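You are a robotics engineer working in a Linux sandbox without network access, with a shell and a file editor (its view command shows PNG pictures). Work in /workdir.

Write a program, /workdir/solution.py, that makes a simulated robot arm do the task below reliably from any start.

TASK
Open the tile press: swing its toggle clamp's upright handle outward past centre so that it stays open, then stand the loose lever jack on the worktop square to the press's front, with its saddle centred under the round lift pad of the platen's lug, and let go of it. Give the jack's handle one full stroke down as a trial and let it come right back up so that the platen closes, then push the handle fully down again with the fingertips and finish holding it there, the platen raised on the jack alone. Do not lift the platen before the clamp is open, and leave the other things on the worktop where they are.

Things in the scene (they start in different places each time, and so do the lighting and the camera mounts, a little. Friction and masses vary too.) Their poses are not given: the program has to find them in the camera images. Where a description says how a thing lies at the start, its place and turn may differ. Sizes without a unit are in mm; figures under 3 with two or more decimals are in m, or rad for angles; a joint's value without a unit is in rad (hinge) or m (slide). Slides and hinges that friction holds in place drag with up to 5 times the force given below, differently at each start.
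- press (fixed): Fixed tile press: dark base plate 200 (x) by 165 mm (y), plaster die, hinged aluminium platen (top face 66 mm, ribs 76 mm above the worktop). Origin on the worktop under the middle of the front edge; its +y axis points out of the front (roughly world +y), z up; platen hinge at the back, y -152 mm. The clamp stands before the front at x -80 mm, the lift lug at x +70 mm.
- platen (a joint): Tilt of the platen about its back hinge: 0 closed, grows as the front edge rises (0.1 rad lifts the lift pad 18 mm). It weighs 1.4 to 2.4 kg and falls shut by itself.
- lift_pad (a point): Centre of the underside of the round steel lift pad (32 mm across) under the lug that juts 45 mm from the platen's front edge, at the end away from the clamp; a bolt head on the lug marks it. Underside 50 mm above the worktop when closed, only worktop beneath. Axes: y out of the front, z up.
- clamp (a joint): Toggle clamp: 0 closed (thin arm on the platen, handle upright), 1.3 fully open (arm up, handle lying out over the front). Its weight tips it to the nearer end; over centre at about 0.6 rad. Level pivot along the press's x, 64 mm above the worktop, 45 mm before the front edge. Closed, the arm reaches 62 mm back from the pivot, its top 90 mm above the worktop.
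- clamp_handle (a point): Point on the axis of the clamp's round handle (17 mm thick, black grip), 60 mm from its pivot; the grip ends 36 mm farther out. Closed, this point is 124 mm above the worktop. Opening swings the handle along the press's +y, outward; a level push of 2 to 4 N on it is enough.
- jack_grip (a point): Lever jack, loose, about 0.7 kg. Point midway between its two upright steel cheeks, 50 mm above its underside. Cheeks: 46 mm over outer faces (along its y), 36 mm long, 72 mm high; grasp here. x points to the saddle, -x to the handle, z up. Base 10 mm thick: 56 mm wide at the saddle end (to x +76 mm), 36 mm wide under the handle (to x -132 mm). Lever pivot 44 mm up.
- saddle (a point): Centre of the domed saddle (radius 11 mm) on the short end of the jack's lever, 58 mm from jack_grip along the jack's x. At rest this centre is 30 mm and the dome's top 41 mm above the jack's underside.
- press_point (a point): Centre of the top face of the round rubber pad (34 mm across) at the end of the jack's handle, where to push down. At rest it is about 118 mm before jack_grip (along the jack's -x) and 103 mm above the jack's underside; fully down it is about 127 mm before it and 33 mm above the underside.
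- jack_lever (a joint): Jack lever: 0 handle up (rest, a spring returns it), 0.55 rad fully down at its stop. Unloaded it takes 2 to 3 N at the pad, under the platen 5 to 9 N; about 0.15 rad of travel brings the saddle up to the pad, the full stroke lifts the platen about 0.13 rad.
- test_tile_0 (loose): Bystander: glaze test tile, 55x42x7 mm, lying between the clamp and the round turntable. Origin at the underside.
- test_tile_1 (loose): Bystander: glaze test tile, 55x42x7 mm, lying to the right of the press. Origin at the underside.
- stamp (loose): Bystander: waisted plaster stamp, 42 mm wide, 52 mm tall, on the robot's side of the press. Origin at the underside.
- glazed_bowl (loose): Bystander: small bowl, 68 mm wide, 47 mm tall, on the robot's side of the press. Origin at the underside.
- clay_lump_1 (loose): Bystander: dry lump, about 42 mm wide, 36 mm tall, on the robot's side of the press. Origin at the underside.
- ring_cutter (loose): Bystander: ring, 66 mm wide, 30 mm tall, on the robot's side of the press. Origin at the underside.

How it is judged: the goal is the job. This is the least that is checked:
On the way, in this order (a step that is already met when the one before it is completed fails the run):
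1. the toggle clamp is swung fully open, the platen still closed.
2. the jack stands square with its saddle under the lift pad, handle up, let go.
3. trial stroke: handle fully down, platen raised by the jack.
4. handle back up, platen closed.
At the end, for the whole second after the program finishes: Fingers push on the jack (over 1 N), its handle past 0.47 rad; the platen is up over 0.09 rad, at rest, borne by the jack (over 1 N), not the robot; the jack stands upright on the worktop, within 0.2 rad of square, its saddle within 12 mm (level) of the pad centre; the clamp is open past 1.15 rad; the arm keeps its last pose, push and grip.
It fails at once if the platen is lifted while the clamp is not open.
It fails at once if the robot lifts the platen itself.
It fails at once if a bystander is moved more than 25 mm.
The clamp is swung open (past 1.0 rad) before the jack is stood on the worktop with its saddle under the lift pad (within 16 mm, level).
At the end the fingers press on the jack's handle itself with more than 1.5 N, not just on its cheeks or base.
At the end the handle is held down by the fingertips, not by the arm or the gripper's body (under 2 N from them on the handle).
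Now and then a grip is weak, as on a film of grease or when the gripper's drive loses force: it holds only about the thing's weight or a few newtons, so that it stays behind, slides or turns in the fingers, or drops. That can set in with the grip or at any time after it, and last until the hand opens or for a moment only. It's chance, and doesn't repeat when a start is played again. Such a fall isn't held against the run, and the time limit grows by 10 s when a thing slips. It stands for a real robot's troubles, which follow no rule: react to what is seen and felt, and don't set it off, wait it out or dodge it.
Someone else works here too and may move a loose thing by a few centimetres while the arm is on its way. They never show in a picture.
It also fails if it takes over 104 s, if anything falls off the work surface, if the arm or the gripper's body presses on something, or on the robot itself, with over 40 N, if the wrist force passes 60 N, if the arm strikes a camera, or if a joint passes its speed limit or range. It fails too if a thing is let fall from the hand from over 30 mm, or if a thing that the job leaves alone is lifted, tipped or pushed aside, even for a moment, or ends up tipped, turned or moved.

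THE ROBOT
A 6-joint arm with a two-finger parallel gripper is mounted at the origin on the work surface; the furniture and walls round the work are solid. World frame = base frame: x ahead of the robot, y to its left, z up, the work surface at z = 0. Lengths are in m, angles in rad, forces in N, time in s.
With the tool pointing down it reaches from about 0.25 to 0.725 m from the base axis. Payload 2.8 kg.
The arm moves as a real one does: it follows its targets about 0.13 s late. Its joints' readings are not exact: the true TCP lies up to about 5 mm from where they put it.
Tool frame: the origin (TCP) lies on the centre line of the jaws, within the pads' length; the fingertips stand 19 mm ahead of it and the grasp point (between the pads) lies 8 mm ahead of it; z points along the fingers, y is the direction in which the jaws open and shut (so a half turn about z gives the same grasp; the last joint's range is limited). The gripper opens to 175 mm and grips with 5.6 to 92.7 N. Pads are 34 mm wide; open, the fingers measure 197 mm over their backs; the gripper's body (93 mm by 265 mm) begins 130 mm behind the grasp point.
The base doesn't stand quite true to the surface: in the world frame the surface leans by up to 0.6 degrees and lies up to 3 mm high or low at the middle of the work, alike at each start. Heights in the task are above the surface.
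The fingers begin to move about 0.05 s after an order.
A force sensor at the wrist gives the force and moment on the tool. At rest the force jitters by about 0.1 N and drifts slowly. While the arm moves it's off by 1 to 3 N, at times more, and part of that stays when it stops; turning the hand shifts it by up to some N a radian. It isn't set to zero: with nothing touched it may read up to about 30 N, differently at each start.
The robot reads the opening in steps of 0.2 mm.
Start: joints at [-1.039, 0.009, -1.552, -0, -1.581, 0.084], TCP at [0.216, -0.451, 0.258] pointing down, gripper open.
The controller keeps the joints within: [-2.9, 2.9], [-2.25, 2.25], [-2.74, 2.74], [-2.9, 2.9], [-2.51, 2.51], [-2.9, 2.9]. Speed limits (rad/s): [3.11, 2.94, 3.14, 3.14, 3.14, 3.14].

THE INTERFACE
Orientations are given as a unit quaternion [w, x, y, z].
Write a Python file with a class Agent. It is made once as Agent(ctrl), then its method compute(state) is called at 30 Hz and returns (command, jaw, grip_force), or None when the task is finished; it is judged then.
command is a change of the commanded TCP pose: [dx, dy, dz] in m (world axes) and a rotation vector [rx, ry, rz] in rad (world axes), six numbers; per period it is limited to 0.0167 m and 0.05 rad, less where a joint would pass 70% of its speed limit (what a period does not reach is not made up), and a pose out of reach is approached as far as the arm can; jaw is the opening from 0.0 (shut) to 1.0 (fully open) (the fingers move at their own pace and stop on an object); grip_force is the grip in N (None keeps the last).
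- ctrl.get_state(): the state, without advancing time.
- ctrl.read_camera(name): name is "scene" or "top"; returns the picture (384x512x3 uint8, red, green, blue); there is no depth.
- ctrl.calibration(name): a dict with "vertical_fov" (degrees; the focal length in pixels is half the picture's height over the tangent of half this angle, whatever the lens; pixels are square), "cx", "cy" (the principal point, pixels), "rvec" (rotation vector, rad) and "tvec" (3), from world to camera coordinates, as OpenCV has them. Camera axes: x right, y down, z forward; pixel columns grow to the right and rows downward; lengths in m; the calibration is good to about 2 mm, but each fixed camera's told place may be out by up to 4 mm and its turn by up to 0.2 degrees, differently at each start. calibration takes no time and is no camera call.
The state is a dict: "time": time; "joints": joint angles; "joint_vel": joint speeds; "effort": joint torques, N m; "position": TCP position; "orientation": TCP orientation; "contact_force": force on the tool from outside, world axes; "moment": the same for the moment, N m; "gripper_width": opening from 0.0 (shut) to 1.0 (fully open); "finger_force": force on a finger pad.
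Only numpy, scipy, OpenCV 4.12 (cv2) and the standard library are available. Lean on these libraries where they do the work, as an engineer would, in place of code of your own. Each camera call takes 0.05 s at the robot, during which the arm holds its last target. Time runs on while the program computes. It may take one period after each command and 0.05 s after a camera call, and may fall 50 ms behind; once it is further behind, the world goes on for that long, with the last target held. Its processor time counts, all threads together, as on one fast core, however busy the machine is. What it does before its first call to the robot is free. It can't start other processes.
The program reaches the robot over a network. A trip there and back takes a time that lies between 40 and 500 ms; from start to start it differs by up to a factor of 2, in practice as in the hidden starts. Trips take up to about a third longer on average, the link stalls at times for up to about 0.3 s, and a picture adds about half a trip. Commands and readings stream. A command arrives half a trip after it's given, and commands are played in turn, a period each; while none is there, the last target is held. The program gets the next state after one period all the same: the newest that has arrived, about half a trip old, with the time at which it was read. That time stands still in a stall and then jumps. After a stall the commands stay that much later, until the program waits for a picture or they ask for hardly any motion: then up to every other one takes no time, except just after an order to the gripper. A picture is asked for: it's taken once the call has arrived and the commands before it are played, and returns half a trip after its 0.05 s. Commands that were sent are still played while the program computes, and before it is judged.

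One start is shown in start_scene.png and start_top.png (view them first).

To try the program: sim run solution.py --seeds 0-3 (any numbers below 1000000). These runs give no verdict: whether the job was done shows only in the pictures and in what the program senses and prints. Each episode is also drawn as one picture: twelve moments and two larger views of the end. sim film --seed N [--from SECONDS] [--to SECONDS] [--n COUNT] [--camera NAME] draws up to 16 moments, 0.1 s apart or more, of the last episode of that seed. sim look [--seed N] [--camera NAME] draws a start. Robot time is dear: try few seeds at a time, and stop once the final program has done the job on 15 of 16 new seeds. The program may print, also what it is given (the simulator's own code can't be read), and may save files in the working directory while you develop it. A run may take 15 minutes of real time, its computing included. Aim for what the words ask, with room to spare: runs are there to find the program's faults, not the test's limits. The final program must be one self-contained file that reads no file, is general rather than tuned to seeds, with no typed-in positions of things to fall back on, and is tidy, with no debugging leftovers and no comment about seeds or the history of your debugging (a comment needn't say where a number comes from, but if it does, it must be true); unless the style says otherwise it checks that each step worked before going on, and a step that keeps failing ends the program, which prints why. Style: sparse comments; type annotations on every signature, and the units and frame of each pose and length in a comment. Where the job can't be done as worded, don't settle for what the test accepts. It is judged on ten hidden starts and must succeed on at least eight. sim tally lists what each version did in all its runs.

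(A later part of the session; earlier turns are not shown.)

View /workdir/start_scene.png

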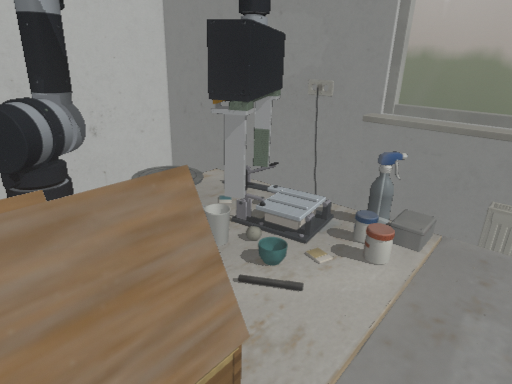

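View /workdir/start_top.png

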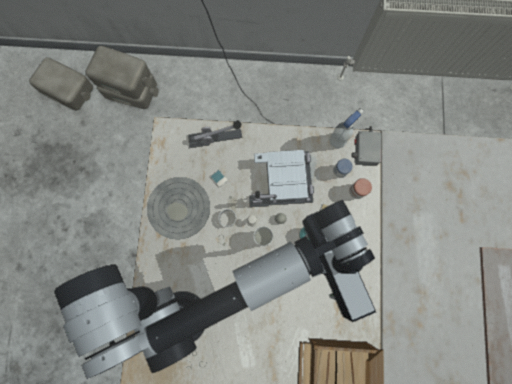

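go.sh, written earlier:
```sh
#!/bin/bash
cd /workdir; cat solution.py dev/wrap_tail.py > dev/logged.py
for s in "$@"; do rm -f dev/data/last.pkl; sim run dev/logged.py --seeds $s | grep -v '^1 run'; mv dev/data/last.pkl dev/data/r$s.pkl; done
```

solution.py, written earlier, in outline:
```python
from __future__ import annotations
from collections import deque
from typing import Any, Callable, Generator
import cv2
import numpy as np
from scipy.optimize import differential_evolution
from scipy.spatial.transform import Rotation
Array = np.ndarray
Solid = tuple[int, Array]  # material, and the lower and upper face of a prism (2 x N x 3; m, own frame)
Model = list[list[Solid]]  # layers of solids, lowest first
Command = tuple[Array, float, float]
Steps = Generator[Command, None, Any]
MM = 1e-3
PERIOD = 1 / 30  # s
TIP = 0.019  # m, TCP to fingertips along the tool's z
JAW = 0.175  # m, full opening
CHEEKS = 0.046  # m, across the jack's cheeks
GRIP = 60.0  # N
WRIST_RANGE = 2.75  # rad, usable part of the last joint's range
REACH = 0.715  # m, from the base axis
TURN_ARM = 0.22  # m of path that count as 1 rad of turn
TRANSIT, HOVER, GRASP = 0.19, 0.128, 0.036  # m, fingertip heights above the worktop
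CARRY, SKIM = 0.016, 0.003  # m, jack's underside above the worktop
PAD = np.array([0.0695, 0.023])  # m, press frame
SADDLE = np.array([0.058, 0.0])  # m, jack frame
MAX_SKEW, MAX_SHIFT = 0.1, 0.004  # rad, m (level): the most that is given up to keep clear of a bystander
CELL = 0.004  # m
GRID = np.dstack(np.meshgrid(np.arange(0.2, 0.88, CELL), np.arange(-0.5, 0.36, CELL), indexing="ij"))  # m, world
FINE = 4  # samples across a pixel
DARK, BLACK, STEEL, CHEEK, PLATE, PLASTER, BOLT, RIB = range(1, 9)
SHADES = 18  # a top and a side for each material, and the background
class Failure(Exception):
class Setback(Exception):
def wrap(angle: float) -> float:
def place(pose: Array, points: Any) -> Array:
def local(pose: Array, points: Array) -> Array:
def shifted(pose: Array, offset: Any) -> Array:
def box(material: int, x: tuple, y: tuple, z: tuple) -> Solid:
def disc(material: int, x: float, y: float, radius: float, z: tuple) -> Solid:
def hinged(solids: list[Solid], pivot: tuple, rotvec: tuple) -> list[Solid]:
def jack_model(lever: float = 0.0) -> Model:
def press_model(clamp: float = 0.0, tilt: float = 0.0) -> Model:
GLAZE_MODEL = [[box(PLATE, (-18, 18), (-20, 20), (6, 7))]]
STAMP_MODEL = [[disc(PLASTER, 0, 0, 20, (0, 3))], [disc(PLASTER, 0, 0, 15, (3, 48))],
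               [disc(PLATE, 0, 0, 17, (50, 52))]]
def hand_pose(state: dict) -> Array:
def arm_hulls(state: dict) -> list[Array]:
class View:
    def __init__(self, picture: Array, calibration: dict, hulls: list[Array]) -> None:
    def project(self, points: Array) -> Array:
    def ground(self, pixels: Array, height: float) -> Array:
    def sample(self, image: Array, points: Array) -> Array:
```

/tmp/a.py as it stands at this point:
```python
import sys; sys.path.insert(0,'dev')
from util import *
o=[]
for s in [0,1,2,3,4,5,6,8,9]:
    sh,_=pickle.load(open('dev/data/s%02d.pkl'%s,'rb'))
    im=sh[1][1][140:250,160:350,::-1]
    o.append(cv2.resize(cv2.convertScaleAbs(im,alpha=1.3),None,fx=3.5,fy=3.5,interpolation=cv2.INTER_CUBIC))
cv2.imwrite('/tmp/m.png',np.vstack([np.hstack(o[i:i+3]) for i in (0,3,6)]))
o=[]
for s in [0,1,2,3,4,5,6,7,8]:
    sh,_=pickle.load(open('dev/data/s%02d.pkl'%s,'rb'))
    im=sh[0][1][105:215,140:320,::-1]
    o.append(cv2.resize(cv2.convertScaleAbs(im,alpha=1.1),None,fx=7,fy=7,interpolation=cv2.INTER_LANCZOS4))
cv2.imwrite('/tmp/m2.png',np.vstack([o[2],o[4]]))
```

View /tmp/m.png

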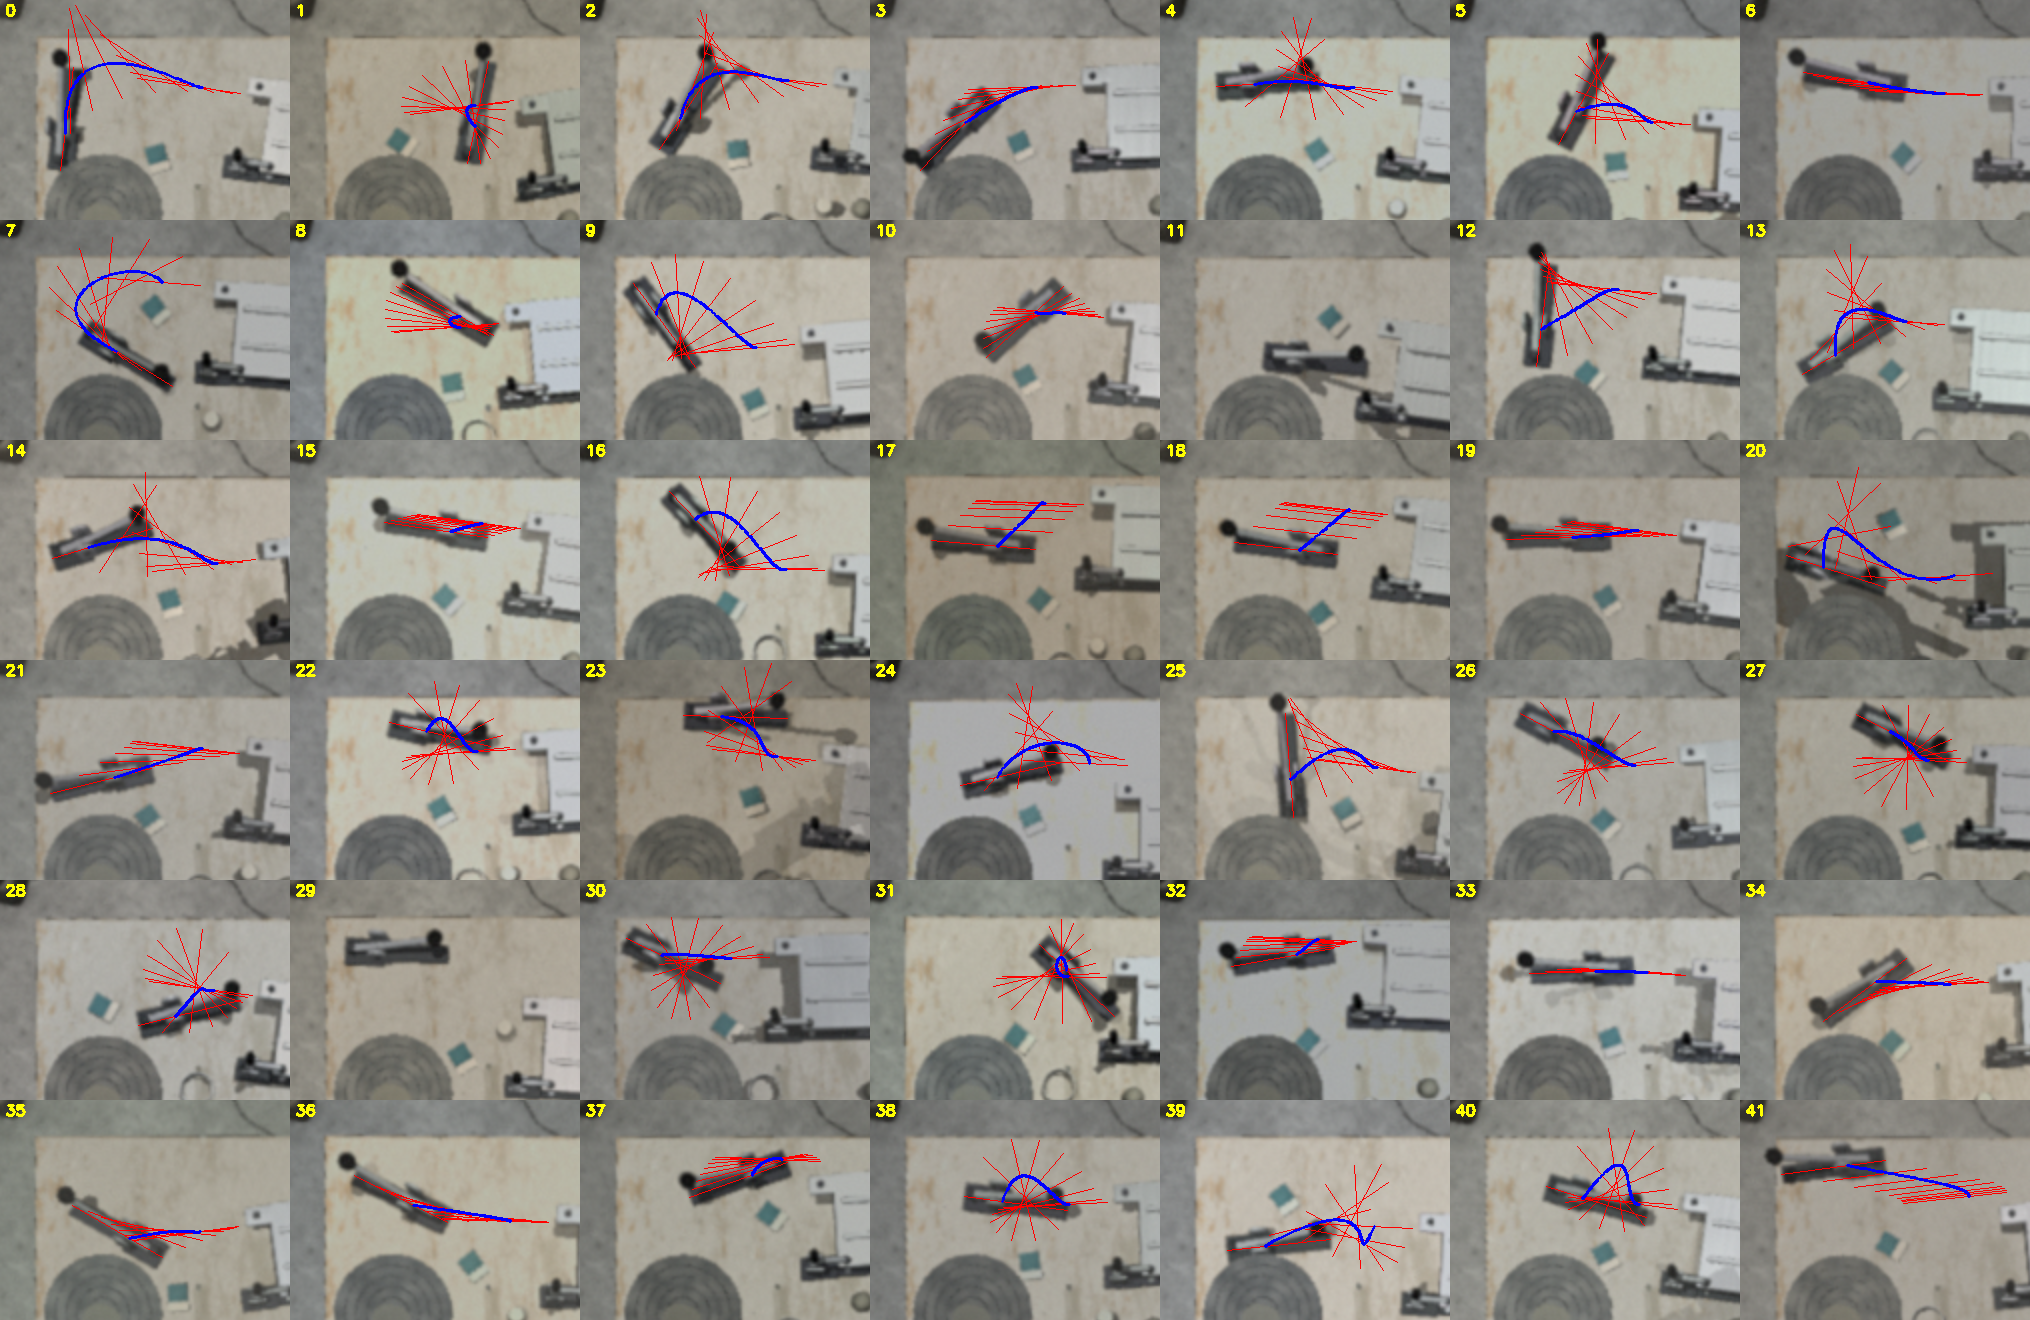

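```bash
cd /workdir; cat > dev/show.py <<'E'
import sys,pickle; sys.path.insert(0,'.')
from solution import *
D=pickle.load(open('dev/data/r%s.pkl'%sys.argv[1],'rb'))
if len(sys.argv)==2:
    for t,s in D['ev']: print('%6.2f'%t,s)
elif sys.argv[2]=='shots':
    o=[]
    for n,im,c,st in D['shots']:
        v=View(im,c,arm_hulls(st)); w=np.s_[90:240,130:340] if n=='top' else np.s_[125:275,150:360]
        a=cv2.resize(im[w],None,fx=3,fy=3,interpolation=cv2.INTER_CUBIC); m=cv2.resize(v.clear[w],None,fx=3,fy=3,interpolation=0)
        cv2.drawContours(a,cv2.findContours(m,cv2.RETR_LIST,cv2.CHAIN_APPROX_NONE)[0],-1,(255,0,0)); cv2.putText(a,'%.1f'%st['time'],(5,20),0,.7,(255,255,0),2); o.append(a)
    o+=[o[0]*0]*(-len(o)%3); cv2.imwrite('/tmp/m.png',np.vstack([np.hstack(o[i:i+3]) for i in range(0,len(o),3)])[...,::-1])
else:
    a,b=map(float,sys.argv[2:4]); k=int(sys.argv[4]) if len(sys.argv)>4 else 2
    np.set_printoptions(suppress=True,linewidth=200)
    for st,tg,z,op in D['st'][::k]:
        if a<=st['time']<=b: print('%.2f'%st['time'],(tg*[1e3,1e3,1e3,1]).round(1),'err',((hand_pose(st)-tg)[:3]*1e3).round(1),'F',(st['contact_force']-z).round(1),'M',st['moment'].round(2),'w %.1f ff %.1f'%(st['gripper_width']*175,st['finger_force']))
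E
time dev/go.sh 3; python3 dev/show.py 3; python3 dev/show.py 3 shots
```

View /tmp/m.png

```text
seed 3: stopped at 104.01 s: out of time (104.01 s, 2.79 s of it while the program computed)
  peaks (forces smoothed over 0.04 s; joint_speed as a share of its limit): {'wrist_N': 14.19, 'joint_speed': 0.45}; upsets: ['jack was moved 25 mm at 5.3 s']
seed 3 drawn, picture: /workdir/pics/film_12_3.png
  0.00 find_press [ 0.5774 -0.2184  0.0327] 0.8236 cpu 0.35
  0.00 find_jack [ 0.5721  0.0638 -0.7501] 0.7979 cpu 0.52
  0.00 find_stamp [] cpu 0.10
  0.00 > open_clamp
  3.32 > feel
  4.42 < feel False [ 0.4973 -0.2175  0.144   0.0327] F [-0.3  0.2 -0.3]
  4.42 > feel
  7.26 < feel False [ 0.494  -0.1156  0.1009  0.0327] F [-0.   0.  -0.1]
  7.90 > approach_jack
  7.90 goal [ 0.6442 -0.1351 -1.5381] cpu 0.01
  7.90 carry -0.7501 cpu 0.08
  9.57 > see_jack
 10.40 track_jack [ 0.5599  0.0835 -0.7549] 0.4773 cpu 0.16
 14.36 find_jack [ 0.5595  0.085  -0.7502] 0.7978 cpu 0.53
 17.24 < see_jack  [ 0.5721  0.0638  0.19   -0.7501] F [ 0.6  0.3 -2. ]
 17.24 goal [ 0.6442 -0.1351 -1.5381] cpu 0.01
 17.24 carry -0.7502 cpu 0.09
 17.77 > see_jack
 18.59 track_jack [ 0.5598  0.0845 -0.747 ] 0.6526 cpu 0.18
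 18.59 < see_jack  [ 0.5595  0.085   0.128  -0.7502] F [0.4 0.1 0.1]
 18.59 < approach_jack  [ 0.5595  0.085   0.128  -0.7502] F [0.4 0.1 0.1]
 18.59 < open_clamp  [ 0.5595  0.085   0.128  -0.7502] F [0.4 0.1 0.1]
 18.59 > stand_jack
 18.59 goal [ 0.6442 -0.1351 -1.5381] cpu 0.01
 18.59 goal [ 0.6442 -0.1351 -1.5381] cpu 0.02
 18.59 > bring_in
 18.59 > fetch
 18.59 carry -0.747 cpu 0.08
 18.59 > grasp
 19.73 > feel
 21.41 < feel False [ 0.5598  0.0845  0.036  -0.747 ] F [-0.4  0.2 -0.3]
 23.13 < grasp  [ 0.5598  0.0845  0.052  -0.747 ] F [-0.1  0.  -7.7]
 25.50 < fetch  [ 0.6424 -0.0802  0.052  -1.5381] F [-0.   0.   0.1]
 25.50 track_jack [ 0.6439 -0.0802 -1.5742] 0.8132 cpu 0.04
 25.91 > set_down
 25.91 > feel
 26.84 < feel False [ 0.6409 -0.0801  0.041  -1.5381] F [ 0.2 -0.1 -0.2]
 26.84 > feel
 28.38 < feel True [ 0.641  -0.0802  0.0356 -1.5381] F [-1.8  0.2 10. ]
 28.38 < set_down  [ 0.641  -0.0802  0.0356 -1.5381] F [-1.8  0.2 10. ]
 29.48 > slide_in
 29.48 > feel
 31.16 < feel False [ 0.6425 -0.1272  0.0386 -1.5381] F [ 0.  -0.7  0.1]
 31.16 > feel
 32.04 < feel False [ 0.6428 -0.1352  0.0386 -1.5381] F [-0.1 -0.1 -0.3]
 32.04 > set_down
 32.04 > feel
 32.92 < feel False [ 0.6428 -0.1352  0.041  -1.5381] F [-0.2 -0.   0. ]
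 32.92 > feel
 35.24 < feel True [ 0.6428 -0.1354  0.0355 -1.5381] F [-1.6  0.7 10.2]
 35.24 < set_down  [ 0.6428 -0.1354  0.0355 -1.5381] F [-1.6  0.7 10.2]
 35.24 < slide_in  [ 0.6428 -0.1354  0.0355 -1.5381] F [-1.6  0.7 10.2]
 35.24 < bring_in  [ 0.6428 -0.1354  0.0355 -1.5381] F [-1.6  0.7 10.2]
 35.24 > let_go
 36.39 < let_go  [ 0.6428 -0.1354  0.128  -1.5381] F [ 0.5 -0.   7.1]
 37.14 > see_jack
 37.62 track_jack [ 0.6389 -0.1388 -1.5359] 0.5538 cpu 0.16
 37.62 < see_jack  [ 0.6395 -0.0194  0.128  -1.5381] F [ 0.2 -0.2  7.7]
 37.62 goal [ 0.6442 -0.1351 -1.5381] cpu 0.01
 38.58 > grasp
 39.92 > feel
 41.62 < feel False [ 0.638  -0.139   0.036  -1.5359] F [-0.6  0.9  0.4]
 43.41 < grasp  [ 0.638  -0.139   0.04   -1.5359] F [-0.  -0.1 -7.4]
 43.41 > slide_in
 43.41 > feel
 44.32 < feel False [ 0.6433 -0.1353  0.04   -1.5381] F [ 0.2  0.1 -0.2]
 44.32 > set_down
 44.32 > feel
 44.42 < feel False [ 0.6433 -0.1353  0.041  -1.5381] F [0.4 0.2 0.2]
 44.42 > feel
 46.15 < feel True [ 0.6434 -0.1353  0.0363 -1.5381] F [-1.4  0.3  8.7]
 46.15 < set_down  [ 0.6434 -0.1353  0.0363 -1.5381] F [-1.4  0.3  8.7]
 46.15 < slide_in  [ 0.6434 -0.1353  0.0363 -1.5381] F [-1.4  0.3  8.7]
 46.15 > let_go
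 47.32 < let_go  [ 0.6434 -0.1353  0.128  -1.5381] F [-0.4  0.4  8.4]
 48.05 > see_jack
 48.55 track_jack [ 0.639  -0.1343 -1.5467] 0.5354 cpu 0.16
 48.55 < see_jack  [ 0.6395 -0.0194  0.128  -1.5381] F [0.4 0.3 7.7]
 48.55 goal [ 0.6442 -0.1351 -1.5381] cpu 0.01
 48.55 < stand_jack  [ 0.6395 -0.0194  0.128  -1.5381] F [0.4 0.3 7.7]
 48.55 > stroke
 49.53 > feel
 52.33 < feel False [ 0.6349 -0.0047  0.05   -1.5467] F [-1.7  1.9  7.8]
 60.21 platen_tilt 0.125 cpu 0.20
 60.21 < stroke 0.0363 [ 0.6349 -0.0049  0.0344 -1.5467] F [-3.3  0.1 13.6]
 60.21 > let_up
 62.03 > see_jack
 62.58 track_jack [ 0.6389 -0.1333 -1.5493] 0.5301 cpu 0.28
 62.58 < see_jack  [ 0.6353 -0.0185  0.128  -1.5467] F [-0.2  0.  -0.3]
 62.58 platen_tilt 0.0 cpu 0.20
 62.58 < let_up  [ 0.6353 -0.0185  0.128  -1.5467] F [-0.2  0.  -0.3]
 62.58 goal [ 0.6442 -0.1351 -1.5381] cpu 0.01
 62.58 > stand_jack
 62.58 goal [ 0.6442 -0.1351 -1.5381] cpu 0.01
 63.94 > grasp
 65.26 > feel
 66.97 < feel False [ 0.638  -0.1335  0.036  -1.5493] F [0.4 0.5 0.8]
 68.93 < grasp  [ 0.638  -0.1335  0.04   -1.5493] F [-0.1  0.  -7.7]
 68.93 > slide_in
 68.93 > feel
 69.92 < feel False [ 0.6433 -0.1353  0.04   -1.5381] F [-0.1  0.1  0. ]
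 69.92 > set_down
 69.92 > feel
 70.08 < feel False [ 0.6433 -0.1353  0.041  -1.5381] F [0.  0.1 0.1]
 70.08 > feel
 71.79 < feel True [ 0.6433 -0.1354  0.0362 -1.5379] F [-1.8  0.3  9.7]
 71.79 < set_down  [ 0.6433 -0.1354  0.0362 -1.5379] F [-1.8  0.3  9.7]
 71.79 < slide_in  [ 0.6433 -0.1354  0.0362 -1.5379] F [-1.8  0.3  9.7]
 71.79 > let_go
 73.14 < let_go  [ 0.6433 -0.1354  0.128  -1.5379] F [-0.1 -0.9  6.8]
 73.87 > see_jack
 74.51 track_jack [ 0.6393 -0.135  -1.5417] 0.552 cpu 0.22
 74.51 < see_jack  [ 0.6395 -0.0194  0.128  -1.5381] F [ 0.2 -0.4  7.6]
 74.51 goal [ 0.6442 -0.1351 -1.5381] cpu 0.01
 75.45 > grasp
 76.78 > feel
 78.46 < feel False [ 0.6384 -0.1352  0.036  -1.5417] F [-1.7  1.2 -2.3]
 80.22 < grasp  [ 0.6384 -0.1352  0.04   -1.5417] F [-0.   0.3 -7.5]
 80.22 > slide_in
 80.22 > feel
 80.92 < feel False [ 0.6433 -0.1353  0.04   -1.5381] F [-0.2  0.1 -0.5]
 80.92 > set_down
 80.92 > feel
 81.03 < feel False [ 0.6433 -0.1353  0.041  -1.5381] F [ 0.1 -0.3  0.3]
 81.03 > feel
 82.79 < feel True [ 0.6434 -0.1353  0.0362 -1.5381] F [-1.4 -0.2  8.9]
 82.79 < set_down  [ 0.6434 -0.1353  0.0362 -1.5381] F [-1.4 -0.2  8.9]
 82.79 < slide_in  [ 0.6434 -0.1353  0.0362 -1.5381] F [-1.4 -0.2  8.9]
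 82.79 > let_go
 83.89 < let_go  [ 0.6434 -0.1353  0.128  -1.5381] F [ 0.3 -0.   7.9]
 84.68 > see_jack
 85.38 track_jack [ 0.6392 -0.1351 -1.5444] 0.5394 cpu 0.28
 85.38 < see_jack  [ 0.6395 -0.0194  0.128  -1.5381] F [ 0.2 -0.4  7.9]
 85.38 goal [ 0.6442 -0.1351 -1.5381] cpu 0.02
 85.38 < stand_jack  [ 0.6395 -0.0194  0.128  -1.5381] F [ 0.2 -0.4  7.9]
 85.38 > stroke
 86.34 > feel
 89.51 < feel False [ 0.6349 -0.0054  0.05   -1.5444] F [-1.4  1.6  8.1]
 97.41 platen_tilt 0.125 cpu 0.20
 97.41 < stroke 0.0363 [ 0.6349 -0.0056  0.0344 -1.5444] F [-2.8 -0.6 14.1]
 97.41 > let_up
 99.27 > see_jack
 99.72 track_jack [ 0.6392 -0.1336 -1.5421] 0.5301 cpu 0.18
 99.72 < see_jack  [ 0.6353 -0.0193  0.128  -1.5444] F [0.1 0.1 0. ]
 99.72 platen_tilt 0.0 cpu 0.20
 99.72 < let_up  [ 0.6353 -0.0193  0.128  -1.5444] F [0.1 0.1 0. ]
 99.72 goal [ 0.6442 -0.1351 -1.5381] cpu 0.01
 99.72 > stroke

real	1m54.451s
user	0m0.031s
sys	0m0.014s
```

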